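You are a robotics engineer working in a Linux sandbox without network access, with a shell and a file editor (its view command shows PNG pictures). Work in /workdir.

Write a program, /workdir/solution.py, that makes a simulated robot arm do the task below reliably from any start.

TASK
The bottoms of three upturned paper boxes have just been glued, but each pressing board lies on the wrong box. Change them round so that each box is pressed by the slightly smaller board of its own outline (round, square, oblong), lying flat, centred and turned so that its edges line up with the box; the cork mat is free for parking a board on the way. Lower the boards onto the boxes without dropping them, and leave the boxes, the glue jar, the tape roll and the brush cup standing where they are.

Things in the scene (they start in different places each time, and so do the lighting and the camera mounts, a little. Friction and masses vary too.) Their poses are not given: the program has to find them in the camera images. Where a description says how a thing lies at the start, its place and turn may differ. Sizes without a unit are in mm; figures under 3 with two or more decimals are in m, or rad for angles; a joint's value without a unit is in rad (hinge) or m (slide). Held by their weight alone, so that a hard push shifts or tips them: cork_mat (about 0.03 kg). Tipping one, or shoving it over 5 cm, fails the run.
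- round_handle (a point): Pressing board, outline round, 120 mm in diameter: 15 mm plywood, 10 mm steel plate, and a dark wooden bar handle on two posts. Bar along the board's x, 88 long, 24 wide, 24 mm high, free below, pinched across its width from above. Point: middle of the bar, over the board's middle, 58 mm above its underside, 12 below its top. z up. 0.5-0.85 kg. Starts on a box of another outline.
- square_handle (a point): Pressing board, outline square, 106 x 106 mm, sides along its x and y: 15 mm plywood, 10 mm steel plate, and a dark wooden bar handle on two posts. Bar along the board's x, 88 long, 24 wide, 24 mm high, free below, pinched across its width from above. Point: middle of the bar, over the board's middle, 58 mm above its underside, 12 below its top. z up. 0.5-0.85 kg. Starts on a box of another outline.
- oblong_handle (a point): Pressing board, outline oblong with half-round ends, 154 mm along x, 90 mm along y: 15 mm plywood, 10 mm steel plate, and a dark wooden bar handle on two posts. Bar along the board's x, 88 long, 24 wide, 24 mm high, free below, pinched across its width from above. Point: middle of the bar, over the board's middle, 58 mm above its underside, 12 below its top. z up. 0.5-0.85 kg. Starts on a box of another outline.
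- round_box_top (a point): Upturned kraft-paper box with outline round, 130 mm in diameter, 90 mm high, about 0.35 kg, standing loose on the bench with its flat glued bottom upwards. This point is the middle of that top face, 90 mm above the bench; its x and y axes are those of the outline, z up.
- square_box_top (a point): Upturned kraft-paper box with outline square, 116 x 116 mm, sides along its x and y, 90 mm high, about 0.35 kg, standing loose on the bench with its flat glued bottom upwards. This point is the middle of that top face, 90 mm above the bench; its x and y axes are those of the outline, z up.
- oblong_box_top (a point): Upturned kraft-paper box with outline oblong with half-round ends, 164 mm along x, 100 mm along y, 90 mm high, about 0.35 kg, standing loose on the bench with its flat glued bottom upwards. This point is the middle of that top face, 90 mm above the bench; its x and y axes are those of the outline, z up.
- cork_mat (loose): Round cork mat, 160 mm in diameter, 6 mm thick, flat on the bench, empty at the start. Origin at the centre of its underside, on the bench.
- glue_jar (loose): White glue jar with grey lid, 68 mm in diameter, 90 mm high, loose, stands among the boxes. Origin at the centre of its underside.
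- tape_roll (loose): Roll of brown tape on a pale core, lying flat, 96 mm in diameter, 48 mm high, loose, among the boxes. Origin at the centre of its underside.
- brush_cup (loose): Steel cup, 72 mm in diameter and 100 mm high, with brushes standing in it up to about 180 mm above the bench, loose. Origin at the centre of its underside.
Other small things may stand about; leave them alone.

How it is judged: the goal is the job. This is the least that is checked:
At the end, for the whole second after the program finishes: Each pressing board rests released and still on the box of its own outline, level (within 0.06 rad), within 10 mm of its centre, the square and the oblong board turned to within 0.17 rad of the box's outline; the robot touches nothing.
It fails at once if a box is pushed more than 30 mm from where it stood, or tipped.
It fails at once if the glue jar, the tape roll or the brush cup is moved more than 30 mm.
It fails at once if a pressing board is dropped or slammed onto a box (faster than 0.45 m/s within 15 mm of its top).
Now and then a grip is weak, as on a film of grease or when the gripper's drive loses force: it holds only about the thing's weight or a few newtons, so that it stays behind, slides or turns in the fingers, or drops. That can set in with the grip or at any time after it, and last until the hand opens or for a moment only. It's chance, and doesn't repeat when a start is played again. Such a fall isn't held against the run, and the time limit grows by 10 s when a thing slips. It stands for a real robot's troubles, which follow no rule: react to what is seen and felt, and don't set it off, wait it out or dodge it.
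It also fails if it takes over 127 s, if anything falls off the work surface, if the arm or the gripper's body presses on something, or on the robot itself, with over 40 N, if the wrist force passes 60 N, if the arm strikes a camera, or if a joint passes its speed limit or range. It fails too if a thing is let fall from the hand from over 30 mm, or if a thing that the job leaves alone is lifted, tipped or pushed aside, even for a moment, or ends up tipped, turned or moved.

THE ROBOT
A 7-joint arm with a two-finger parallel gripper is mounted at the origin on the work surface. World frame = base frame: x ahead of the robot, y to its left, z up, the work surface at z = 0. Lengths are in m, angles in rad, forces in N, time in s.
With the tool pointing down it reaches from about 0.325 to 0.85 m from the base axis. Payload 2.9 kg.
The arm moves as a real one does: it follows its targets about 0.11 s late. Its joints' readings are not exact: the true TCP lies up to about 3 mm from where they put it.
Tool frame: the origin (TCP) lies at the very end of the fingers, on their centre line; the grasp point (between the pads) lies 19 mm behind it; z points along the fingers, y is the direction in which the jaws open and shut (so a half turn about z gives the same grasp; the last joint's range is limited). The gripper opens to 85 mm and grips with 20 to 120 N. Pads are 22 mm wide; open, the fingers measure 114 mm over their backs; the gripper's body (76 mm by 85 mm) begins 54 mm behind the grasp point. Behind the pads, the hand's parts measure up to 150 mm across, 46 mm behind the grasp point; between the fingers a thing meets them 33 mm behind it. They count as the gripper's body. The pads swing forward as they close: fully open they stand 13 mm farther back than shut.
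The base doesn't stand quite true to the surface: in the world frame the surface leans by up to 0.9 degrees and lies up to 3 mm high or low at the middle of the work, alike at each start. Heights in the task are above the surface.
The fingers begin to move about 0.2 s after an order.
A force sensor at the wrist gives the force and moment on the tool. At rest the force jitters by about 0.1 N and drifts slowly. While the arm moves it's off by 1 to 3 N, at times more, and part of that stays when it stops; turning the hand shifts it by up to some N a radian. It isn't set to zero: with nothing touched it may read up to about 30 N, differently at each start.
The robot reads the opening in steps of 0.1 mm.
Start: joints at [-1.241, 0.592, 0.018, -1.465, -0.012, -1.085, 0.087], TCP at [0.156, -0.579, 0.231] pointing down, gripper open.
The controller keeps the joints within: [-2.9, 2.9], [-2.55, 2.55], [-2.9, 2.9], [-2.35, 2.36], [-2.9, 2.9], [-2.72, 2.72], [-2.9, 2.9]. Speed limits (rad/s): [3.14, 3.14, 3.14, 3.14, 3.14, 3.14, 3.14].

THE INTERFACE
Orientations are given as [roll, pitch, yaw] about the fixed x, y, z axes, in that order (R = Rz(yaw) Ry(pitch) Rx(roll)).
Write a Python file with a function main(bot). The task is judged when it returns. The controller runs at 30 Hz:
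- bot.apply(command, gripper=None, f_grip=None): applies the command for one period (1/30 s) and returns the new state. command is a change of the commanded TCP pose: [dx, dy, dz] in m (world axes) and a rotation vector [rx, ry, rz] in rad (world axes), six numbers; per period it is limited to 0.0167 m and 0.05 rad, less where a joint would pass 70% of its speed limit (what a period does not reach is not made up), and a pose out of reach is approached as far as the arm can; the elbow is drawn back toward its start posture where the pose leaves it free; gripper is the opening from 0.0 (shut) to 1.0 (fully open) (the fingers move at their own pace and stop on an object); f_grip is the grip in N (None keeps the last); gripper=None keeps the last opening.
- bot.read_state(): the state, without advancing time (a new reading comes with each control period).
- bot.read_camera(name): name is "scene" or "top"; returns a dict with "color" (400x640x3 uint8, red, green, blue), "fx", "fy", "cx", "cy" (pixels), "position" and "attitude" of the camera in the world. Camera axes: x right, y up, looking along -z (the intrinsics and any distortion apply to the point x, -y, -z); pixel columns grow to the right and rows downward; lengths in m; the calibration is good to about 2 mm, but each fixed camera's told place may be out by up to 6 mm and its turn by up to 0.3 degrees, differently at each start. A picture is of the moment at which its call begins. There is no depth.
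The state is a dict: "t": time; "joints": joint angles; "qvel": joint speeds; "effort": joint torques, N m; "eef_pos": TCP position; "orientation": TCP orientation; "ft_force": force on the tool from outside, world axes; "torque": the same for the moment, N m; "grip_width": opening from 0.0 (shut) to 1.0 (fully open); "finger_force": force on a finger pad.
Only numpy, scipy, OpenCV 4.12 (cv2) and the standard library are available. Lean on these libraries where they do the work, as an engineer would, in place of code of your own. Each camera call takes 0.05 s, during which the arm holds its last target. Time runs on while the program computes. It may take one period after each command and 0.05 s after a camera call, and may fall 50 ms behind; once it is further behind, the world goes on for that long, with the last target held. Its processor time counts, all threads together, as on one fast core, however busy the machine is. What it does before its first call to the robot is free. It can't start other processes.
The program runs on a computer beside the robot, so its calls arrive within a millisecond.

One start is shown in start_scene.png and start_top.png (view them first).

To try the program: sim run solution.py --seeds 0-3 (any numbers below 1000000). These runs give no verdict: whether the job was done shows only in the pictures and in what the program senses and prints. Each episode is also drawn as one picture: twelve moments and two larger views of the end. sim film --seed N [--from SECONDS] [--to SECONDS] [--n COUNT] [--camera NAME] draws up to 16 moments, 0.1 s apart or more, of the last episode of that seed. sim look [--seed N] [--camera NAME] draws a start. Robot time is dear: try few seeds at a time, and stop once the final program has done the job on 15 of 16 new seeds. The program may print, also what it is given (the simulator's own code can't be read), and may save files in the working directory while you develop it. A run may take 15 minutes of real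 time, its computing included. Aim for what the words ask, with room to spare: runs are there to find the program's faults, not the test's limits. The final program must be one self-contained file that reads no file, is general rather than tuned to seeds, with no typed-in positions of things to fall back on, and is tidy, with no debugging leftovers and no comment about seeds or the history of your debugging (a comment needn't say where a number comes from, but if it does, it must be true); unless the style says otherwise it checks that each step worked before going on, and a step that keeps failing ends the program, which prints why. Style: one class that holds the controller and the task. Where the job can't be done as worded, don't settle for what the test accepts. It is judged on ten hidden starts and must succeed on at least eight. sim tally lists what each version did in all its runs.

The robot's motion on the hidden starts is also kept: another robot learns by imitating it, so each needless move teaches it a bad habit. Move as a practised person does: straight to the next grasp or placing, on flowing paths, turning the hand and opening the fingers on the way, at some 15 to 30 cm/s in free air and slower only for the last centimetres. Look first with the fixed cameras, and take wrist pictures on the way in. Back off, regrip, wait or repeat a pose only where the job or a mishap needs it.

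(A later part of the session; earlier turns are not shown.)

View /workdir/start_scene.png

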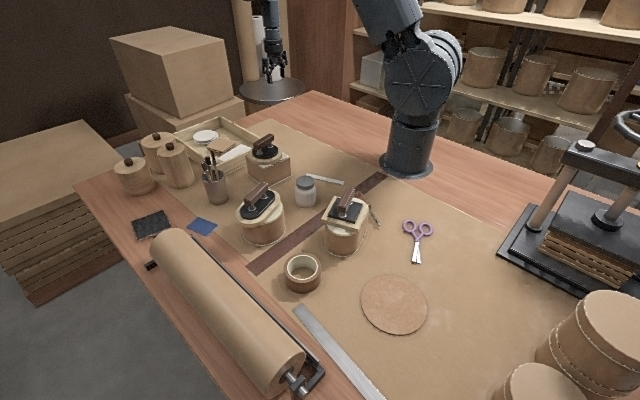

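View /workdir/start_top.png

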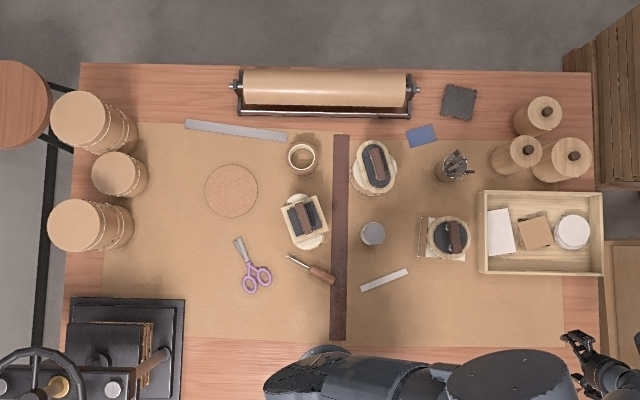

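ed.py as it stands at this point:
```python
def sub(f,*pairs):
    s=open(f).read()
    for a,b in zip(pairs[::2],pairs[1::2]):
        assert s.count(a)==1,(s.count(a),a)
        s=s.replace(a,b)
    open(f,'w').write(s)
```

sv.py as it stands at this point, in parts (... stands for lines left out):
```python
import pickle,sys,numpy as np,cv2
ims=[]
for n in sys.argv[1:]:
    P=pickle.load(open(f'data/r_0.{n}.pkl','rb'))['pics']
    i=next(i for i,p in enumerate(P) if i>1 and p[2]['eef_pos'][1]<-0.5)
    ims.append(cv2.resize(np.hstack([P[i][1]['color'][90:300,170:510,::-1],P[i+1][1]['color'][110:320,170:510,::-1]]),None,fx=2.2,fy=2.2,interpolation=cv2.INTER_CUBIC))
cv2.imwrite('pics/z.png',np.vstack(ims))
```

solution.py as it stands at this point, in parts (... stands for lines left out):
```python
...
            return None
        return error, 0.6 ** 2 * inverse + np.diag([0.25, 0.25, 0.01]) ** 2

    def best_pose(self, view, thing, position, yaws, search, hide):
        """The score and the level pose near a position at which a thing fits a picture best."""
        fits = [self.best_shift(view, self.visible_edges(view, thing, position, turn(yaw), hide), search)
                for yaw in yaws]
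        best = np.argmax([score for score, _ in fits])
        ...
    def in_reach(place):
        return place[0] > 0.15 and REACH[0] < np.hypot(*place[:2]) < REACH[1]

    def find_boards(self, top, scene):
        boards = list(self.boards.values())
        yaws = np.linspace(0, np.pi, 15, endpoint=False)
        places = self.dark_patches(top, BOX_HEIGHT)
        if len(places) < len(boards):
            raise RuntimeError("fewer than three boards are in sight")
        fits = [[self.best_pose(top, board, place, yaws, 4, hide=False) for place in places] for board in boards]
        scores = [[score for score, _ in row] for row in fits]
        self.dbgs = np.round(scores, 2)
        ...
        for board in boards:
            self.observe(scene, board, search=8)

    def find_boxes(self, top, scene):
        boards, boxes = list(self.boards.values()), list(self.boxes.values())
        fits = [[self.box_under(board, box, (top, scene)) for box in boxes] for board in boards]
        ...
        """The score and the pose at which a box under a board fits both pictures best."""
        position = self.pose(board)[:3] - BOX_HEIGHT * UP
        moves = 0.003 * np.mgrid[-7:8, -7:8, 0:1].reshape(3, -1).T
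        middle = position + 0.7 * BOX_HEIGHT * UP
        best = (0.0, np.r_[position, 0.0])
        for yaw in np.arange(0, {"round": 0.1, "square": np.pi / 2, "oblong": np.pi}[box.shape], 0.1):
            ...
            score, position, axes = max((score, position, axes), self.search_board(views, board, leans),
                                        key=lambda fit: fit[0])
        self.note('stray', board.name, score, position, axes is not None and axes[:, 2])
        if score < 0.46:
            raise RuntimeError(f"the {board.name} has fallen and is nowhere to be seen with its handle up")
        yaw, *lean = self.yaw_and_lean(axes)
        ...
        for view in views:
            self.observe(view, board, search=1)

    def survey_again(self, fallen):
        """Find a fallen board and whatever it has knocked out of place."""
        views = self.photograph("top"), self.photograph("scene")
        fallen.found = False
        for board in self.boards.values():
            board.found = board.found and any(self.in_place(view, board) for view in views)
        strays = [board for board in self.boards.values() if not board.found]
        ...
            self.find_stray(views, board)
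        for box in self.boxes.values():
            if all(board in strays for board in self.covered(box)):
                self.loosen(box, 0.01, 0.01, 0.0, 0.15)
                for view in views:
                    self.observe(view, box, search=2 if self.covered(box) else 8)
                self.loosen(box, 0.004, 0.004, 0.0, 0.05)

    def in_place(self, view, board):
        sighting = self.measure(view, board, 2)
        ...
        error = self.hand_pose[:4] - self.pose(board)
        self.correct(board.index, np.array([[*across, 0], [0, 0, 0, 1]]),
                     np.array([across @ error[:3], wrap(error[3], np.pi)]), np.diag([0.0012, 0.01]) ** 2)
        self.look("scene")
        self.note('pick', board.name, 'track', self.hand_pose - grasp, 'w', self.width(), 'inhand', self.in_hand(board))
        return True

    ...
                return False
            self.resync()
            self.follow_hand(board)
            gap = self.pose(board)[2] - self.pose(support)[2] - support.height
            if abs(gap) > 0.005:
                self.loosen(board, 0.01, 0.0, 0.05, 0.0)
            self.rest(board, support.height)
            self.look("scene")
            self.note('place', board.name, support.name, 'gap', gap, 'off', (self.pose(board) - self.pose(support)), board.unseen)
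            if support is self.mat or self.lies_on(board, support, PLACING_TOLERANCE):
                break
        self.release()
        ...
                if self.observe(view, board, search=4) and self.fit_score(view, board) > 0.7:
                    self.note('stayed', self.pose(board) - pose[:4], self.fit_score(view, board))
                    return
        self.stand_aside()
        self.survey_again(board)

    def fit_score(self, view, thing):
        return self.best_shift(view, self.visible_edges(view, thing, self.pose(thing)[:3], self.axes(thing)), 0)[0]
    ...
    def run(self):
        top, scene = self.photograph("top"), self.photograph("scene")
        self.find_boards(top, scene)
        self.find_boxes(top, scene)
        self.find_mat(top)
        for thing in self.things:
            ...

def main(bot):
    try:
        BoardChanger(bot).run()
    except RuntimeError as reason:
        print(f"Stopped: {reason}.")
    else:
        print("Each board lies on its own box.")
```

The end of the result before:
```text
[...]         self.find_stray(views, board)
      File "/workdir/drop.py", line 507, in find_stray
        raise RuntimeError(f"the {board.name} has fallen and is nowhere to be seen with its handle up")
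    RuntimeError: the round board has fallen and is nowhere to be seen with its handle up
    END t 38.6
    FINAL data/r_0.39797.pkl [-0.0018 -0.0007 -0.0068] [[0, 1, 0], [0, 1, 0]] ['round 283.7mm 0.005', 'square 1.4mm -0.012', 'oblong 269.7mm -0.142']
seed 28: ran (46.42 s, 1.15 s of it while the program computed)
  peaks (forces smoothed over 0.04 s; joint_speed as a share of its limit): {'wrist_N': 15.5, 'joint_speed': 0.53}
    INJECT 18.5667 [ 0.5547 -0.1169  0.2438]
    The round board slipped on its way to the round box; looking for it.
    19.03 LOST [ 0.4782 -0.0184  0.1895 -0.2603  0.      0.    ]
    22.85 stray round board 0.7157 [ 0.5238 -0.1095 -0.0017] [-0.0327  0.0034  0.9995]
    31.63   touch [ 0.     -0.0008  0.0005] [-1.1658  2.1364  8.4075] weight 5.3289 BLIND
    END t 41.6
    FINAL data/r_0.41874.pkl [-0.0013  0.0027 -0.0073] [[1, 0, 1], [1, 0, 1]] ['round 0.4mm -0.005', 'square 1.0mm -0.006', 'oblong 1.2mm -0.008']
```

```bash
cd /workdir; python3 sv.py 42356 39797 41874; python3 - <<'E'
import pickle,numpy as np,cv2
ims=[cv2.imread('pics/z.png')]
for n in ('41874','40908'):
    P=pickle.load(open(f'data/r_0.{n}.pkl','rb'))['pics']
    ims.append(cv2.resize(np.hstack([P[-2][1]['color'][90:300,170:510,::-1],P[-1][1]['color'][110:320,170:510,::-1]]),None,fx=2.2,fy=2.2,interpolation=cv2.INTER_CUBIC))
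cv2.imwrite('pics/z.png',np.vstack(ims))
E
sed -n '/^seed 24: /,/^seed 26/p;/^seed 28: /,/FINAL/p' o.txt
```

View /workdir/pics/z.png

```text
seed 24: ran (67.04 s, 4.61 s of it while the program computed)
  peaks (forces smoothed over 0.04 s; joint_speed as a share of its limit): {'wrist_N': 28.44, 'joint_speed': 0.42}
  printed:
    3.97 pick round board track [ 0.0018 -0.0002  0.0018 -0.0041  0.0007 -0.0055] w 0.0234 inhand [ 0.0013 -0.0006 -0.0397]
    INJECT 4.75 [ 0.4732 -0.2098  0.2196]
    The round board slipped on its way to the cork mat; looking for it.
    5.22 LOST [ 0.4577 -0.0682  0.2447 -2.0913  0.      0.    ]
    8.62 stray round board 0.6904 [ 0.4613 -0.0374  0.0245] [0.3267 0.1738 0.929 ]
    8.62 stray square board 0.8615 [ 0.5651 -0.0384  0.09  ] [0.0171 0.0061 0.9998]
    19.20 pick square board track [-0.0003 -0.0004  0.0002 -0.001  -0.     -0.0003] w 0.0234 inhand [-0.0007 -0.0002 -0.0382]
    20.95   hang 0.0024 
    21.83   touch [ 0.0001 -0.0002  0.0006] [-0.8814  0.6634  3.962 ] weight 5.8268 
    22.03 place square board square box gap 0.0003 off [-0.0013 -0.0002  0.0902 -0.0017] {'top'}
    25.88 pick oblong board track [-0.0003 -0.0011  0.0008 -0.0003 -0.0011 -0.0011] w 0.0234 inhand [-0.0014 -0.0003 -0.0386]
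    28.07   hang 0.0023 
    28.38   touch [0.0025 0.0011 0.0187] [-2.3336  3.2683  7.6304] weight 7.1867 
    28.58 place oblong board cork mat gap 0.015 off [0.0017 0.0007 0.006  1.8904] {'top', 'scene'}
    No grip on the round board; looking again.
    39.63 stray round board 0.7378 [ 0.4575 -0.0381  0.0012] [-0.0027 -0.0766  0.9971]
    47.06 pick round board track [ 0.0005  0.0002  0.0002  0.0009  0.0003 -0.0009] w 0.0235 inhand [ 0.0003 -0.0001 -0.0378]
    49.71   hang 0.0008 
    50.56   touch [ 0.0005 -0.0008  0.0015] [-1.5596 -0.7209  5.9754] weight 6.8342 
    50.76 place round board round box gap 0.0013 off [-0.0008 -0.0016  0.0902  0.6182] {'top'}
    53.71 pick oblong board track [ 0.0005 -0.0004  0.0015 -0.0022  0.0006 -0.0031] w 0.0236 inhand [-0.0005 -0.     -0.0394]
    55.69   hang 0.0116 ALARM
    57.11   touch [-0.0002 -0.0005  0.0036] [-4.2606  1.8016 16.7297] weight 7.9535 
    57.31 place oblong board oblong box gap 0.0036 off [ 0.0004 -0.0007  0.0903 -0.0007] {'top', 'scene'}
    59.74 pick oblong board track [ 0.0007 -0.0002  0.0009 -0.0007 -0.0002 -0.002 ] w 0.0234 inhand [-0.0017 -0.0006 -0.039 ]
    60.36   hang 0.0008 
    60.91   touch [0.0003 0.0001 0.0001] [-5.4205  2.9048 13.5249] weight 6.8641 BLIND
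    61.11 place oblong board oblong box gap 0.0001 off [ 0.001   0.0007  0.09   -0.0091] {'top'}
    END t 62.2
    FINAL data/r_0.40908.pkl [-0.0015  0.0057 -0.0079] [[1, 1, 1], [1, 1, 1]] ['round 1.5mm 0.003', 'square 1.0mm -0.008', 'oblong 1.8mm 0.009']
seed 26: ran (21.58 s, 3.27 s of it while the program computed)
seed 28: ran (46.42 s, 1.15 s of it while the program computed)
  peaks (forces smoothed over 0.04 s; joint_speed as a share of its limit): {'wrist_N': 15.5, 'joint_speed': 0.53}
  printed:
    3.55 pick square board track [ 0.0017 -0.0015  0.0017 -0.0005 -0.0031 -0.0043] w 0.0234 inhand [-0.0016 -0.0007 -0.0389]
    6.60   hang 0.0024 
    7.62   touch [-0.0011 -0.0008 -0.0017] [-2.395  -0.0111  6.8667] weight 4.9879 
    7.82 place square board cork mat gap -0.0019 off [-0.0013 -0.0025  0.006   1.2852] {'top'}
    11.30 pick oblong board track [-0.0031 -0.0015  0.0003 -0.0009 -0.0019  0.003 ] w 0.0234 inhand [ 0.0025  0.0004 -0.0385]
    13.55   hang 0.0003 
    14.33   touch [-0.0004 -0.0002  0.0018] [0.332  2.3115 7.9602] weight 6.9101 
    14.53 place oblong board oblong box gap 0.0011 off [-0.0009 -0.0001  0.0903  3.1358] {'top'}
    17.58 pick round board track [-0.0013 -0.0007 -0.0031 -0.0011  0.0002  0.0055] w 0.0234 inhand [ 0.0017  0.0001 -0.0351]
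    INJECT 18.5667 [ 0.5547 -0.1169  0.2438]
    The round board slipped on its way to the round box; looking for it.
    19.03 LOST [ 0.4782 -0.0184  0.1895 -0.2603  0.      0.    ]
    22.85 stray round board 0.7157 [ 0.5238 -0.1095 -0.0017] [-0.0327  0.0034  0.9995]
    28.13 pick square board track [ 0.0005 -0.0001  0.001  -0.0005  0.0009 -0.0027] w 0.0234 inhand [ 0.0002  0.     -0.0389]
    30.75   hang 0.0005 
    31.63   touch [ 0.     -0.0008  0.0005] [-1.1658  2.1364  8.4075] weight 5.3289 BLIND
    31.83 place square board square box gap 0.0004 off [ 0.0005 -0.0008  0.0899 -0.0056] {'top'}
    37.63 pick round board track [ 0.0002 -0.0006  0.     -0.0011 -0.0005 -0.0005] w 0.0234 inhand [ 0.0003 -0.0001 -0.0381]
    39.42   hang 0.001 
    40.37   touch [ 0.0001 -0.0002 -0.0005] [-2.5206  1.9864 11.4203] weight 7.582 
    40.57 place round board round box gap -0.0007 off [ 0.     -0.0001  0.0897  0.464 ] {'top'}
    END t 41.6
    FINAL data/r_0.41874.pkl [-0.0013  0.0027 -0.0073] [[1, 0, 1], [1, 0, 1]] ['round 0.4mm -0.005', 'square 1.0mm -0.006', 'oblong 1.2mm -0.008']
```

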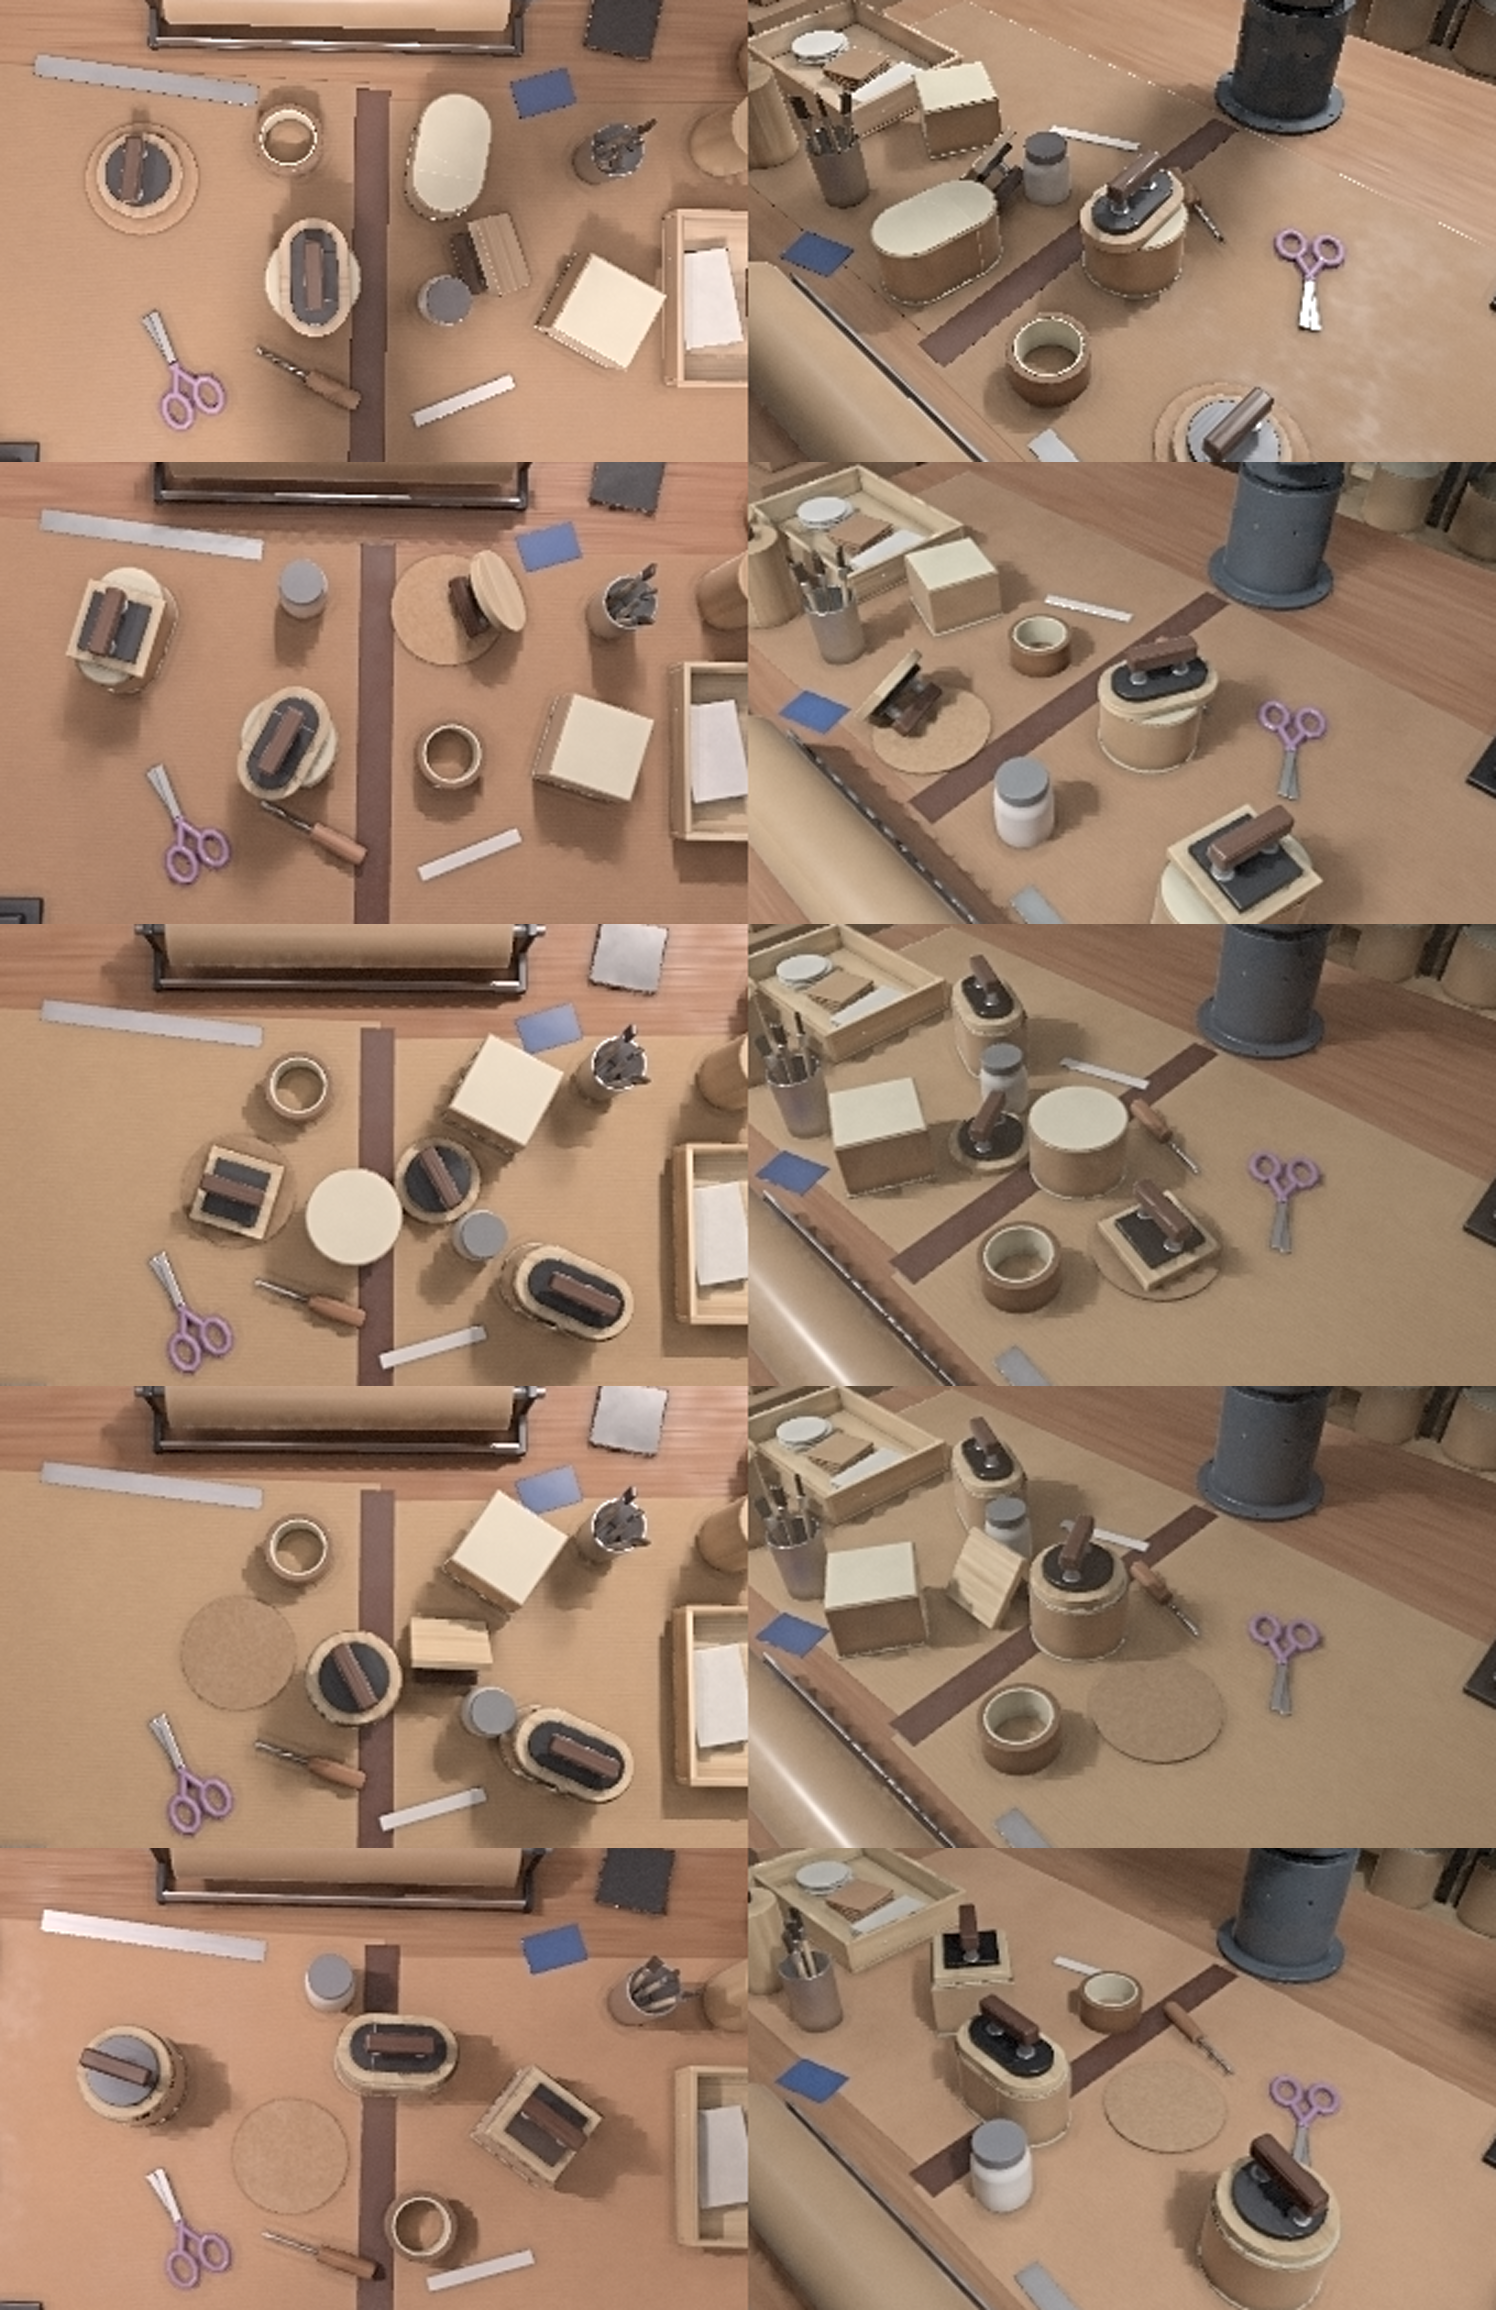

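```bash
cd /workdir; python3 - <<'E'
from ed import sub
sub('p_act.py','if score < 0.46','if score < 0.55',
'''    def survey_again(self, fallen):
        """Find a fallen board and whatever it has knocked out of place."""
''','''    def survey_again(self):
        """With the arm out of the way, find any fallen board and whatever it has knocked aside."""
        self.stand_aside()
''','''        fallen.found = False
''','',
'''                self.loosen(box, 0.01, 0.01, 0.0, 0.15)
                for view in views:
                    self.observe(view, box, search=2 if self.covered(box) else 8)
                self.loosen(box, 0.004, 0.004, 0.0, 0.05)
''','''                self.accept_box(views, box, *self.search_box(views, box, self.pose(box)[:3], 0.054))
                self.loosen(box, 0.003, 0.003, 0.0, 0.03)
''','''        self.stand_aside()
        self.survey_again(board)
''','''        board.found = False
        self.survey_again()
''','''                self.look("scene")
            if not self.misplaced():''','''                for name in CAMERA_STATE:
                    self.look(name)
                if any(board.unseen == set(CAMERA_STATE) for board in self.boards.values()):
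                    self.survey_again()
            if not self.misplaced():''',
'''            gap = self.pose(board)[2] - self.pose(support)[2] - support.height
            if abs(gap) > 0.005:
''','''            gap = self.pose(board)[2] - self.pose(support)[2] - support.height
            unexpected = abs(gap) > 0.006
            if unexpected:
''','''            if support is self.mat or''','''            if unexpected and "scene" in board.unseen:
                return False
            if support is self.mat or''',
'slipped on its way to the','slipped or caught on its way to the',
'''    try:
        BoardChanger(bot).run()
    except RuntimeError as reason:
        print(f"Stopped: {reason}.")
    else:
        print("Each board lies on its own box.")
''','''    changer = BoardChanger(bot)
    try:
        changer.run()
    except RuntimeError as reason:
        print(f"Stopped: {reason}.")
    else:
        changer.report()
''','''    def note(''','''    def report(self):
        for shape, board in self.boards.items():
            apart = self.pose(board) - self.pose(self.boxes[shape])
            print(f"The {board.name} lies on its box, {1000 * np.hypot(*apart[:2]):.1f} mm "
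                  f"and {abs(wrap(apart[3], SYMMETRY[shape])):.2f} rad off.")

    def note(''')
s=open('p_see.py').read()
i=s.index('    def find_boxes');j=s.index('        middle = position')
s=s[:i]+'''    def find_boxes(self, views):
        """Find out which box stands under which board, and how."""
        boxes = list(self.boxes.values())
        fits = [[self.search_box(views, box, self.pose(board)[:3] - BOX_HEIGHT * UP, 0.021)
                 for board in self.boards.values()] for box in boxes]
        scores = [[score for score, _ in row] for row in fits]
        self.dbgb = np.round(scores, 2)
        for row, column in zip(*linear_sum_assignment(scores, maximize=True)):
            self.accept_box(views, boxes[row], *fits[row][column])

    def accept_box(self, views, box, score, pose):
        if score < 0.6:
            raise RuntimeError(f"the {box.name} is not in sight")
        self.assume(box, pose)
        self.rest(box, 0.0)
        for view in views:
            self.observe(view, box, search=1)

    def search_box(self, views, box, position, radius):
        """The score (0 to 2) and the pose near a position at which a box fits both pictures best."""
        count = round(radius / 0.003)
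        moves = 0.003 * np.mgrid[-count:count + 1, -count:count + 1, 0:1].reshape(3, -1).T
'''+s[j:]
open('p_see.py','w').write(s)
sub('p_see.py','position, yaws, search, hide):','position, yaws, search):','turn(yaw), hide), search)','turn(yaw), hide=False), search)','yaws, 4, hide=False)','yaws, 4)',
'''    def find_boards(self, top, scene):
''','''    def find_boards(self, top, scene):
        """Find the three boards where they lie on the boxes."""
''')
sub('p_act.py','self.find_boxes(top, scene)','self.find_boxes((top, scene))')
E
cat > mk <<'E'
cat p_head.py p_init.py p_see.py p_act.py > full.py; cat full.py p_dev.py > dev.py; cat dev.py p_drop.py > drop.py
grep -vE "self\.note\(|def note\(|self\.dbg" full.py | python3 -c "import sys;sys.stdout.write(sys.stdin.read().replace('\n\n\n\n','\n\n\n'))" > solution.py
E
sh mk; cat > sur.py <<'E'
import pickle,numpy as np,time,full as S
np.set_printoptions(precision=3,suppress=True,linewidth=200)
for n in '41874 40908 39459 41891 39797'.split():
    P=pickle.load(open(f'data/r_0.{n}.pkl','rb'))['pics']
    class B:
        def read_state(s): return P[0][2]
        def read_camera(s,n): return s.p[n]
    b=B(); b.p={p[0]:p[1] for p in P[:2]}; c=S.BoardChanger(b); t,s=c.photograph('top'),c.photograph('scene')
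    c.find_boards(t,s);c.find_boxes((t,s));c.find_mat(t); q=[c.pose(x) for x in c.boxes.values()]
    i=next(i for i,p in enumerate(P) if i>1 and p[2]['eef_pos'][1]<-0.5); b.p={p[0]:p[1] for p in P[i:i+2]}
    c.stand_aside=lambda:None; t0=time.process_time()
    try: c.survey_again(); print(n,round(time.process_time()-t0,1),[(c.pose(x)-a)[:2]*1000 for x,a in zip(c.boxes.values(),q)],[round(float(c.fit_score(c.photograph('top'),x)),2) for x in c.boxes.values()])
    except RuntimeError as e: print(n,e)
E
python3 sur.py; sim run solution.py --seeds 100-103; cat solution.py
```

```text
0.00 stray round board 0.7131 [ 0.52  -0.105 -0.002] [-0.031  0.002  1.   ]
0.00 stray square board 0.7457 [0.498 0.176 0.002] [ 0.031 -0.015  0.999]
0.00 stray oblong board 0.8237 [ 0.369 -0.272  0.09 ] [-0.008 -0.007  1.   ]
41874 2.2 [array([-8.988, 24.065]), array([ 36.635, -27.512]), array([-0.034, -1.896])] [1.0, 0.69, 0.72]
0.00 stray round board 0.6202 [ 0.559 -0.037  0.09 ] [0.064 0.016 0.998]
0.00 stray square board 0.5067 [ 0.449 -0.031  0.025] [0.451 0.074 0.89 ]
40908 the square board has fallen and is nowhere to be seen with its handle up
0.00 stray round board 0.7728 [0.562 0.05  0.097] [-0.009 -0.155  0.988]
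0.00 stray square board 0.7687 [ 0.479 -0.33   0.009] [0.002 0.001 1.   ]
0.00 stray oblong board 0.8704 [0.518 0.158 0.088] [-0.019  0.005  1.   ]
39459 2.4 [array([-0.337,  0.659]), array([0.26 , 0.035]), array([ 0.639, -2.019])] [0.8, 0.91, 0.53]
0.00 stray square board 0.8768 [ 0.365 -0.301  0.003] [-0.033  0.004  0.999]
0.00 stray oblong board 0.8346 [0.639 0.067 0.002] [-0.034  0.001  0.999]
41891 1.5 [array([-12.66 ,  23.427]), array([-0.514,  0.048]), array([  1.187, -19.644])] [0.79, 0.58, 0.78]
0.00 stray round board 0.4775 [0.431 0.094 0.083] [0.016 0.169 0.985]
39797 the round board has fallen and is nowhere to be seen with its handle up
seed 100: ran (29.69 s, 0.72 s of it while the program computed)
  peaks (forces smoothed over 0.04 s; joint_speed as a share of its limit): {'wrist_N': 20.14, 'joint_speed': 0.43}
  printed:
    The round board lies on its box, 1.3 mm and 0.00 rad off.
    The square board lies on its box, 1.7 mm and 0.00 rad off.
    The oblong board lies on its box, 2.3 mm and 0.01 rad off.
seed 101: ran (30.82 s, 0.78 s of it while the program computed)
  peaks (forces smoothed over 0.04 s; joint_speed as a share of its limit): {'wrist_N': 16.3, 'joint_speed': 0.38}
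  printed:
    The round board lies on its box, 1.9 mm and 0.00 rad off.
    The square board lies on its box, 0.7 mm and 0.01 rad off.
    The oblong board lies on its box, 1.6 mm and 0.02 rad off.
seed 102: ran (30.53 s, 0.72 s of it while the program computed)
  peaks (forces smoothed over 0.04 s; joint_speed as a share of its limit): {'wrist_N': 13.65, 'joint_speed': 0.22}
  printed:
    The round board lies on its box, 2.1 mm and 0.00 rad off.
    The square board lies on its box, 3.5 mm and 0.01 rad off.
    The oblong board lies on its box, 1.6 mm and 0.01 rad off.
seed 103: ran (33.27 s, 0.76 s of it while the program computed)
  peaks (forces smoothed over 0.04 s; joint_speed as a share of its limit): {'wrist_N': 20.43, 'joint_speed': 0.28}
  printed:
    The round board lies on its box, 1.4 mm and 0.00 rad off.
    The square board lies on its box, 0.3 mm and 0.00 rad off.
    The oblong board lies on its box, 0.8 mm and 0.00 rad off.
seed 100 drawn, picture: /workdir/pics/film_40_100.png
seed 101 drawn, picture: /workdir/pics/film_40_101.png
seed 102 drawn, picture: /workdir/pics/film_40_102.png
seed 103 drawn, picture: /workdir/pics/film_40_103.png
4 run
"""Change three pressing boards round so that each lies on the box of its own outline.

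Edge models of the boards and boxes are matched in both fixed cameras.  One Kalman filter
holds the poses of the things together with the errors of the camera mounts and the lean of
the bench, so every board that is gripped, carried and set down also calibrates the cameras
against the arm.  The wrist force tells when a board hangs in the hand and when it rests.
"""
from collections import deque
from types import SimpleNamespace

import cv2
import numpy as np
from scipy import ndimage
from scipy.optimize import least_squares, linear_sum_assignment
from scipy.spatial.transform import Rotation

# Outlines are rounded rectangles: half length, half width, corner radius.  Lengths in m.
BOX_OUTLINE = {"round": (0.065, 0.065, 0.065),
               "square": (0.058, 0.058, 0.0),
               "oblong": (0.082, 0.050, 0.050)}
BAR_OUTLINE = (0.044, 0.012, 0.0)
BAR_BEVEL = 0.0013
BOX_HEIGHT = 0.090
TOP_INSET = 0.002               # pale top face, plywood and steel plate, from the box's outline
BOARD_INSET = 0.005
PLATE_INSET = 0.0195
RIM_HEIGHT = 0.002              # the light line round the foot of a box
PLYWOOD_TOP, PLATE_TOP, BAR_BOTTOM, BAR_MIDDLE, BAR_TOP = 0.015, 0.025, 0.046, 0.058, 0.070
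MAT_RADIUS, MAT_HEIGHT = 0.080, 0.006
REACH = (0.30, 0.85)
ANY_TURN = 0.01
SYMMETRY = {"round": ANY_TURN, "square": np.pi / 2, "oblong": np.pi}

PERIOD = 1 / 30
START = np.array([0.156, -0.579, 0.231, -1.307, 0.0, 0.0])     # the arm's commanded pose at the start
# Fingers, knuckles, gripper body and wrist: outline, then bottom and top over the finger tips.
HAND_PARTS = [((0.016, 0.032, 0.0), -0.003, 0.04), ((0.022, 0.068, 0.0), 0.035, 0.11),
              ((0.045, 0.050, 0.04), 0.07, 0.20), ((0.080, 0.080, 0.08), 0.18, 0.50)]
FULL_OPENING, OPENING, NARROW_OPENING = 0.085, 0.058, 0.044
GRIP_FORCE = 45.0
GRASP_HEIGHT = 0.038            # finger tips over a board's underside
CRUISE_HEIGHT = 0.205           # finger tips or a carried board over the bench: clears the brushes
OVERTRAVEL = 0.015              # how far below the expected touch the hand may feel for it
SPEED, CREEP, ACCELERATION, TURN_RATE = 0.26, 0.014, 0.6, 1.2
BRAKING = 4.0                   # speed per distance still to go
WRIST_RANGE = 2.4
BASE_CLEARANCE = 0.39           # paths keep this far from the base axis
TOUCH, LIGHT_TOUCH, BUMP = 3.5, 5.0, 18.0       # N
COMPLIANCE = 1.5e-5             # m per N and period
PLACING_TOLERANCE, FINAL_TOLERANCE, YAW_TOLERANCE = 0.005, 0.007, 0.09
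MOST_MOVES = 12

# Kinds of edge.  Each has its own picture layer and its weights for inside, on and outside.
DARK, BROWN, PALE, RIM = range(4)
EDGE_TAPS = np.array([[1, 0, -1], [1, 0, -1], [1, 0, -1], [-1, 2, -1]], np.float32)
TAP_SPACING = np.array([1.0, 2.0, 1.0, 1.0])
CLEAR_EDGE = np.array([0.45, 0.08, 0.28, 0.22], np.float32)
FAR_SIDE, ALL_ROUND, NEAR_SIDE = -1, 0, 1

# Filter state: shift and turn of each camera, the bench plane, then x, y, z, yaw per thing.
CAMERA_STATE = {"top": np.arange(0, 6), "scene": np.arange(6, 12)}
BENCH_STATE = np.arange(12, 15)
UP = np.array([0.0, 0.0, 1.0])


def wrap(angle, period=2 * np.pi):
    """The equivalent angle nearest to zero."""
    return (angle + period / 2) % period - period / 2


def spacing(a, b):
    """Level distance between two places."""
    return np.hypot(a[0] - b[0], a[1] - b[1])


def turn(yaw):
    """Rotation matrix about the vertical."""
    c, s = np.cos(yaw), np.sin(yaw)
    return np.array([[c, -s, 0.0], [s, c, 0.0], [0.0, 0.0, 1.0]])


def inset(outline, margin):
    half_x, half_y, radius = outline
    return half_x - margin, half_y - margin, max(radius - margin, 0.0)


def prism(outline, bottom, top):
    """An upright prism as rows (normal, offset) of its bounding planes."""
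    half_x, half_y, radius = outline
    angle = np.linspace(0, 2 * np.pi, 20, endpoint=False)
    normal = np.c_[np.cos(angle), np.sin(angle), 0 * angle]
    offset = np.abs(normal) @ [half_x - radius, half_y - radius, 0] + radius
    return np.vstack([np.c_[normal, offset], [0, 0, 1, top], [0, 0, -1, -bottom]])


def ring(outline, height, side, kind, step=0.005):
    """Samples of a level outline as rows (point, outward normal, side that shows, kind)."""
    half_x, half_y, radius = outline
    rows = []
    for quarter in range(4):
        a, b = np.roll([half_x - radius, half_y - radius], quarter)
        straight = np.linspace(-b, b, 2 * round(2 * b / step) + 1)[1::2]
        arc = np.linspace(0, np.pi / 2, 2 * round(np.pi / 2 * radius / step) + 1)[1::2]
        samples = [((a, y, 0), 0.0) for y in straight] + [((a, b, 0), angle) for angle in arc]
        frame = turn(quarter * np.pi / 2)
        for core, angle in samples:
            normal = frame @ turn(angle)[:, 0]
            rows.append([*(frame @ core + radius * normal + height * UP), *normal, side, kind])
    return np.array(rows)


def board_model(shape):
    plywood, plate = (inset(BOX_OUTLINE[shape], margin) for margin in (BOARD_INSET, PLATE_INSET))
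    bar = inset(BAR_OUTLINE, BAR_BEVEL)
    edges = [ring(plate, PLATE_TOP, FAR_SIDE, DARK), ring(plate, PLYWOOD_TOP, NEAR_SIDE, DARK),
             ring(bar, BAR_TOP - BAR_BEVEL, FAR_SIDE, DARK), ring(bar, BAR_BOTTOM + BAR_BEVEL, NEAR_SIDE, DARK)]
    solids = [prism(plywood, 0, PLYWOOD_TOP), prism(plate, PLYWOOD_TOP, PLATE_TOP),
              prism(bar, BAR_BOTTOM + BAR_BEVEL, BAR_TOP - BAR_BEVEL)]
    return SimpleNamespace(name=f"{shape} board", shape=shape, edges=np.vstack(edges), solids=solids)


def box_model(shape):
    outline = BOX_OUTLINE[shape]
    edges = [ring(inset(outline, TOP_INSET), BOX_HEIGHT, ALL_ROUND, PALE),
             ring(outline, RIM_HEIGHT, NEAR_SIDE, RIM)]
    return SimpleNamespace(name=f"{shape} box", shape=shape, edges=np.vstack(edges),
                           solids=[prism(inset(outline, TOP_INSET), 0, BOX_HEIGHT)], height=BOX_HEIGHT)


def blocked(points, eye, planes):
    """Which of the points a convex solid hides from the eye (all in the solid's frame)."""
    rays = eye - points
    rate = (rays / np.linalg.norm(rays, axis=1, keepdims=True)) @ planes[:, :3].T + 1e-12
    distance = (planes[:, 3] - points @ planes[:, :3].T) / rate
    enter = np.where(rate < 0, distance, 0).max(axis=1)
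    leave = np.where(rate > 0, distance, np.inf).min(axis=1)
    return leave > enter + 0.001


class BoardChanger:
    """The controller and the task."""

    def __init__(self, bot):
        cv2.setNumThreads(1)
        self.bot = bot
        self.boards = {shape: board_model(shape) for shape in BOX_OUTLINE}
        self.boxes = {shape: box_model(shape) for shape in BOX_OUTLINE}
        self.mat = SimpleNamespace(name="cork mat", shape="round", solids=[], height=MAT_HEIGHT)
        self.things = [*self.boards.values(), *self.boxes.values(), self.mat]
        spread = 2 * ([0.0035] * 3 + [0.003] * 3) + [0.003, 0.009, 0.009]
        for thing in self.things:
            thing.index = len(spread) + np.arange(4)
            thing.found = thing.fallen = False
            thing.lean = np.zeros(2)
            thing.unseen = set()        # cameras that have not measured it since it last moved
            spread += [0.0] * 4
        self.mean = np.zeros(len(spread))
        self.cov = np.diag(np.square(spread))
        self.hand_solids = [prism(*part) for part in HAND_PARTS]
        self.state = bot.read_state()
        self.target = START
        self.opening = FULL_OPENING
        self.forces = deque([self.state["ft_force"]], maxlen=15)
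        self.empty_force = self.usual_force()
        self.hand_pose = self.tcp()


    # ------------------------------------------------------------------ estimation

    def pose(self, thing):
        """x, y, z of the middle of the underside, and yaw."""
        return self.mean[thing.index]

    def axes(self, thing):
        return self.attitude(np.r_[self.pose(thing), thing.lean]).as_matrix()

    @staticmethod
    def bench_terms(position):
        return np.array([1.0, position[0] - np.mean(REACH), position[1]])

    def bench_height(self, position):
        return self.bench_terms(position) @ self.mean[BENCH_STATE]

    def assume(self, thing, pose):
        """Start a thing's estimate afresh from a rough pose."""
        self.mean[thing.index] = pose
        self.cov[thing.index, :] = self.cov[:, thing.index] = 0.0
        self.loosen(thing, 0.02, 0.02, 0.02, 0.3)
        thing.found, thing.lean = True, np.zeros(2)

    def loosen(self, thing, along, across, height, yaw):
        """Admit that a thing may have moved by about this much, in its own axes."""
        axes = np.eye(4)
        axes[:3, :3] = turn(self.pose(thing)[3])
        root = axes * [along, across, height, yaw]
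        self.cov[np.ix_(thing.index, thing.index)] += root @ root.T
        thing.unseen = set(CAMERA_STATE)

    def correct(self, index, jacobian, error, noise, gate=np.inf):
        """Kalman update with a measurement of the states in index; False if it is implausible."""
        cross = self.cov[:, index] @ jacobian.T
        weight = np.linalg.inv(jacobian @ cross[index] + noise)
        if error @ weight @ error > gate ** 2:
            return False
        self.mean += cross @ weight @ error
        self.cov -= cross @ weight @ cross.T
        return True

    def rest(self, thing, height):
        """Take in that a thing's underside lies this high above the bench."""
        pose = self.pose(thing)
        error = self.bench_height(pose) + height - pose[2]
        self.correct(np.r_[thing.index[2], BENCH_STATE], np.r_[1.0, -self.bench_terms(pose)][None],
                     np.array([error]), 0.0004 ** 2)

    def observe(self, view, thing, search=2):
        """Measure a thing in a picture, within search pixels of where it is expected."""
        sighting = self.measure(view, thing, search)
        if sighting is None:
            return False
        index = np.r_[CAMERA_STATE[view.name], thing.index]

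        def predict(values):
            return np.r_[self.project(view, values[6:9], values[:6]), values[9]]

        values = self.mean[index]
        expected = predict(values)
        jacobian = np.array([predict(values + 1e-5 * unit) - expected for unit in np.eye(10)]).T / 1e-5
        return self.correct(index, jacobian, *sighting, gate=5.0)

    # ------------------------------------------------------------------ vision

    def photograph(self, name):
        """A picture with its calibration and a layer in which each kind of edge stands out."""
        shot = self.bot.read_camera(name)
        color = shot["color"].astype(np.float32)
        red, green, blue = cv2.split(color)
        gray = cv2.cvtColor(color, cv2.COLOR_RGB2GRAY) + 20
        light = cv2.log(gray)
        soft = cv2.GaussianBlur(gray, None, 1.3)    # the cameras blur hue more than brightness
        redness, warmth = (red - green) / soft, (red - blue) / soft
        layers = np.stack([-light - 1.5 * warmth, redness, light - 4 * redness, light])
        return SimpleNamespace(
            name=name, size=np.array(red.shape[::-1]), layers=layers,
            focal=np.array([shot["fx"], -shot["fy"]]), centre=np.array([shot["cx"], shot["cy"]]),
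            position=np.asarray(shot["position"]),
            axes=Rotation.from_euler("xyz", shot["attitude"]).as_matrix())

    def mount(self, view, error=None):
        """Position and axes of a camera, corrected for the error of its mount."""
        if error is None:
            error = self.mean[CAMERA_STATE[view.name]]
        return view.position + error[:3], cv2.Rodrigues(error[3:])[0] @ view.axes

    def project(self, view, points, error=None):
        eye, axes = self.mount(view, error)
        local = (points - eye) @ axes
        return view.centre - view.focal * local[..., :2] / local[..., 2:]

    def unproject(self, view, pixel, z):
        eye, axes = self.mount(view)
        ray = axes @ np.r_[(pixel - view.centre) / view.focal, -1.0]
< truncated lines 308-651 >
...hrough poses; False, after backing off, if it runs into something."""
        for count, pose in enumerate(poses):
            self.step(pose)
            if count > len(self.forces) and np.linalg.norm(self.state["ft_force"] - self.usual_force()) > BUMP:
                for back in poses[count - 5::-1][:15]:
                    self.step(back)
                return False
        return True

    def resync(self):
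        """With the arm at rest, allow for any commands that the controller has cut short."""
        error = self.tcp() - self.target
        error[3] = wrap(error[3])
        if np.linalg.norm(error[:3]) > 0.007 or np.linalg.norm(error[3:]) > 0.04:
            self.target = self.target + error

    @staticmethod
    def wrist_yaws(pose, period):
        """The yaws equivalent to a pose's own that keep the last joint in range there."""
        bearing = np.arctan2(pose[1], pose[0])
        return pose[3] + period * np.arange(np.ceil((bearing - WRIST_RANGE - pose[3]) / period),
                                            (bearing + WRIST_RANGE - pose[3]) / period)

    def placing_yaw(self, support, yaw):
        return min(self.wrist_yaws(self.pose(support), SYMMETRY[support.shape]), key=lambda new: abs(new - yaw))

    def rise(self):
        """Draw the open fingers back clear of the handle."""
        back = self.attitude(self.target).apply(0.07 * UP)
        self.travel(self.timed(np.array([self.target, self.target + np.r_[back, 0, 0, 0]])))

    def stand_aside(self):
        """Take the arm out of the cameras' way, to where it started."""
        yaw = min(self.wrist_yaws(START, ANY_TURN), key=lambda yaw: abs(yaw - self.target[3]))
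        self.travel(self.timed(self.arch(np.r_[START[:3], yaw, 0, 0], CRUISE_HEIGHT + BAR_TOP)))

    def cruise_height(self, moved):
        """The height at which finger tips or a carried board pass over everything else."""
        return max(CRUISE_HEIGHT, *(self.pose(board)[2] + BAR_TOP + 0.03
                                    for board in self.boards.values() if board is not moved))

    # ------------------------------------------------------------------ handling

    def pick(self, board, support):
        """Grip a board's handle, turned so that it takes little turning to lay it on a support."""
        pose = self.pose(board)
        yaw = min(self.wrist_yaws(pose, np.pi),
                  key=lambda yaw: abs(yaw - self.target[3]) + abs(self.placing_yaw(support, yaw) - yaw))
        normal = self.axes(board)[:, 2]
        grasp = np.r_[pose[:3] + GRASP_HEIGHT * normal, yaw, board.lean]
        above = grasp + np.r_[(0.12 if board.fallen else 0.04) * normal, 0, 0, 0]
        cruise = self.cruise_height(None) if spacing(above, self.target) > 0.03 else 0.0
        path = np.vstack([self.arch(above, cruise), grasp])
        self.opening = NARROW_OPENING if board.fallen else OPENING
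        if not self.travel(self.timed(path, 2.5 * CREEP, 0.12) if board.fallen else self.timed(path)):
            return False
        self.empty_force = self.usual_force()
        self.opening = 0.0
        self.step(self.target)
        self.look("top")
        for _ in range(round(1.0 / PERIOD)):
            before = self.width()
            self.give_way(self.empty_force)
            if self.width() < NARROW_OPENING - 0.005 and before - self.width() < 0.0005:
                break
        self.loosen(board, 0.001, 0.005, 0.0003, 0.05)
        for box in self.boxes.values():
            if board in self.covered(box):
                self.loosen(box, 0.003, 0.003, 0.0, 0.03)
        if abs(self.width() - 2 * BAR_OUTLINE[1]) > 0.006:
            return False
        self.resync()
        self.hand_pose = self.tcp()
        across = self.attitude(self.hand_pose).apply([0, 1, 0])
        error = self.hand_pose[:4] - self.pose(board)
        self.correct(board.index, np.array([[*across, 0], [0, 0, 0, 1]]),
                     np.array([across @ error[:3], wrap(error[3], np.pi)]), np.diag([0.0012, 0.01]) ** 2)
        self.look("scene")
        return True

    def in_hand(self, board):
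        """The middle of the held board's underside, from the finger tips, in the hand's axes."""
        return self.attitude(self.hand_pose).inv().apply(self.pose(board)[:3] - self.hand_pose[:3])

    def follow_hand(self, board):
        """Move the held board's estimate along with the hand."""
        before, now = self.hand_pose, self.tcp()
        motion = np.eye(4)
        motion[:3, :3] = (self.attitude(now) * self.attitude(before).inv()).as_matrix()
        self.mean[board.index] = now[:4] + motion @ (self.pose(board) - before[:4])
        self.cov[board.index, :] = motion @ self.cov[board.index, :]
        self.cov[:, board.index] = self.cov[:, board.index] @ motion.T
        self.loosen(board, 0.001, 0.001, 0.001, 0.01)
        self.hand_pose, board.lean = now, np.zeros(2)

    def holding(self):
        return self.width() > BAR_OUTLINE[1]

    def hangs_as_gripped(self, board):
        """Whether the scene camera shows that the carried board has not slid in the fingers."""
        self.follow_hand(board)
        view = self.photograph("scene")
        sighting = self.measure(view, board, 3)
        if sighting is None:
            return False
        error, cov = sighting
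        shift = error[:2] - cov[:2, 2] / cov[2, 2] * error[2]       # the jaws allow no change of yaw
        pixel = np.linalg.norm(self.pose(board)[:3] - view.position) / view.focal[0]
        return np.hypot(*shift) * pixel < 0.005

    def set_down(self, board, support, cruise):
        """Carry the held board over a support and lower it until that takes its weight."""
        offset, pose = self.in_hand(board), self.pose(support)
        yaw = self.placing_yaw(support, self.target[3])
        seat = pose[:3] + support.height * UP - turn(yaw) @ offset
        goal = np.r_[seat - OVERTRAVEL * UP, yaw, 0, 0]
        poses = deque(self.timed(self.arch(goal, cruise - offset[2]), CREEP, OVERTRAVEL + 0.003))
        leaving, checked, touches = len(poses) - len(self.forces), False, 0
        while poses and self.holding() and touches < 5:
            self.step(poses.popleft())
            if len(poses) > leaving or spacing(self.target, goal) > 0.001:
                continue
            doubt = False
            if self.state["ft_force"][2] - self.usual_force()[2] > (TOUCH if checked else BUMP / 2):
                if self.settle():
                    return self.holding()
                doubt, touches = True, touches + 1
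            elif not checked and self.target[2] < seat[2] + 0.03:
                doubt, checked = not self.hangs_as_gripped(board), True
            if doubt:
                poses = deque(self.timed(np.array([self.target, goal]), 1.5 * CREEP, np.inf))
        if self.holding() and self.empty_force[2] - self.usual_force()[2] > TOUCH:
            raise RuntimeError(f"the {support.name} does not take the weight of the {board.name}")
        return False

    def settle(self):
        """After a touch, stop the lagging arm; True if the board's weight stays off the hand."""
        hanging = self.usual_force()
        self.empty_force = np.r_[hanging[:2], self.empty_force[2]]
        self.step(np.r_[self.target[:2], self.state["eef_pos"][2] - 0.001, self.target[3:]])
        for _ in range(5):
            self.give_way(self.empty_force)
        return np.mean(list(self.forces)[-3:], axis=0)[2] - hanging[2] > TOUCH

    def place(self, board, support):
        """Lay the held board on a support, see that it lies right, and let go."""
        near = spacing(self.target, self.pose(support)) < 0.02 and not board.lean.any()
        for attempt in range(3):
            hop = self.pose(support)[2] + support.height + 0.015
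            if not self.set_down(board, support, hop if near or attempt else self.cruise_height(board)):
                return False
            self.resync()
            self.follow_hand(board)
            gap = self.pose(board)[2] - self.pose(support)[2] - support.height
            unexpected = abs(gap) > 0.006
            if unexpected:
                self.loosen(board, 0.01, 0.0, 0.05, 0.0)
            self.rest(board, support.height)
            self.look("scene")
            if unexpected and "scene" in board.unseen:
                return False
            if support is self.mat or self.lies_on(board, support, PLACING_TOLERANCE):
                break
        self.release()
        self.loosen(board, 0.001, 0.001, 0.0, 0.01)
        board.fallen = False
        return True

    def release(self):
        self.opening = OPENING
        self.give_way(self.empty_force)
        self.look("top")
        for _ in range(round(1.5 / PERIOD)):
            self.give_way(self.empty_force)
            if self.width() > 2 * BAR_OUTLINE[1] + 0.008 and self.state["finger_force"] < 1.0:
                return
        raise RuntimeError("the fingers do not open")

    def recover(self, board, origin, support):
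        """After a failed move, open the hand and find out where the board is."""
        if self.holding():
            self.release()
            self.rise()
        self.opening = OPENING
        for _ in range(round(0.5 / PERIOD)):
            self.step(self.target)
        self.resync()
        seat = np.r_[self.pose(support)[:3] + support.height * UP, self.target[3], 0, 0]
        for pose in (origin, seat):
            if not pose[4:].any() and spacing(self.target, pose) < 0.08:
                self.assume(board, pose[:4])
                self.rest(board, pose[2] - self.bench_height(pose))
                view = self.photograph("scene")
                if self.observe(view, board, search=4) and self.fit_score(view, board) > 0.7:
                    return
        board.found = False
        self.survey_again()

    def fit_score(self, view, thing):
        return self.best_shift(view, self.visible_edges(view, thing, self.pose(thing)[:3], self.axes(thing)), 0)[0]

    # ------------------------------------------------------------------ task

    def covered(self, support):
        """The boards that lie on a box or the mat, or overhang it."""
        if support in self.boards.values():
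            return []
        top = self.pose(support)[2] + support.height
        return [board for board in self.boards.values()
                if spacing(self.pose(board), self.pose(support)) < 0.125
                and (board.lean.any() or self.pose(board)[2] > top - 0.02)]

    def lies_on(self, board, box, tolerance):
        apart = self.pose(board) - self.pose(box)
        return (np.hypot(*apart[:2]) < tolerance and abs(wrap(apart[3], SYMMETRY[box.shape])) < YAW_TOLERANCE
                and abs(apart[2] - box.height) < 0.01 and not board.lean.any())

    def round_trip(self, first):
        """The hand's travel if this board is the one to be parked."""
        stops, board = [first, self.mat], first
        for _ in self.boards:
            freed = min(self.boxes.values(), key=lambda box: spacing(self.pose(box), self.pose(board)))
            board = self.boards[freed.shape]
            stops += [self.mat if board is first else board, freed]
        places = [self.target] + [self.pose(stop) for stop in stops]
        return sum(map(spacing, places, places[1:]))

    def hindrance(self, board):
        """2 if another board lies on this one, 1 if something is in the hand's way, else 0."""
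        pose = self.pose(board)
        if any(spacing(self.pose(other), pose) < 0.1 and 0.005 < self.pose(other)[2] - pose[2] < BAR_TOP + 0.01
               for other in self.boards.values() if other.fallen):
            return 2
        skin = np.vstack([ring(outline, z, ALL_ROUND, DARK, step=0.015)[:, :3] for outline, z, _ in HAND_PARTS])
        swept = np.vstack([skin + z * UP for z in GRASP_HEIGHT + np.arange(0, 0.12, 0.012)])
        swept = swept @ self.axes(board).T + pose[:3]
        for thing in self.things:
            if thing is not board and spacing(self.pose(thing), pose) < 0.2:
                local = (swept - self.pose(thing)[:3]) @ self.axes(thing)
                if any(np.all(local @ planes[:, :3].T < planes[:, 3], axis=1).any() for planes in thing.solids):
                    return 1
        return 0

    def misplaced(self):
        return [board for shape, board in self.boards.items()
                if not self.lies_on(board, self.boxes[shape], FINAL_TOLERANCE)]

    def next_move(self):
        """The board to move next and where to: its own box if that is free, or else the mat."""
        wrong = sorted(self.misplaced(), key=lambda board: spacing(self.pose(board), self.target))
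        moves = [(board, self.boxes[board.shape]) for board in wrong
                 if all(other is board for other in self.covered(self.boxes[board.shape]))]
        if not self.covered(self.mat):
            moves += [(board, self.mat) for board in sorted(wrong, key=self.round_trip)
                      if any(board in self.covered(box) for box in self.boxes.values())]
        if not moves:
            raise RuntimeError("there is no free place to move a board to")
        if any(board.fallen for board in wrong):
            moves.sort(key=lambda move: self.hindrance(move[0]))
        return moves[0]

    def run(self):
        top, scene = self.photograph("top"), self.photograph("scene")
        self.find_boards(top, scene)
        self.find_boxes((top, scene))
        self.find_mat(top)
        for thing in self.things:
            thing.unseen.clear()
        for _ in range(MOST_MOVES):
            board, support = self.next_move()
            origin = np.r_[self.pose(board), board.lean]
            if not self.pick(board, support):
                print(f"No grip on the {board.name}; looking again.")
                self.recover(board, origin, support)
            elif not self.place(board, support):
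                print(f"The {board.name} slipped or caught on its way to the {support.name}; looking for it.")
                self.recover(board, origin, support)
            elif not self.misplaced():
                self.rise()
                for name in CAMERA_STATE:
                    self.look(name)
                if any(board.unseen == set(CAMERA_STATE) for board in self.boards.values()):
                    self.survey_again()
            if not self.misplaced():
                return
        raise RuntimeError(f"the boards are still not right after {MOST_MOVES} moves")

    def report(self):
        for shape, board in self.boards.items():
            apart = self.pose(board) - self.pose(self.boxes[shape])
            print(f"The {board.name} lies on its box, {1000 * np.hypot(*apart[:2]):.1f} mm "
                  f"and {abs(wrap(apart[3], SYMMETRY[shape])):.2f} rad off.")


def main(bot):
    changer = BoardChanger(bot)
    try:
        changer.run()
    except RuntimeError as reason:
        print(f"Stopped: {reason}.")
    else:
        changer.report()
```

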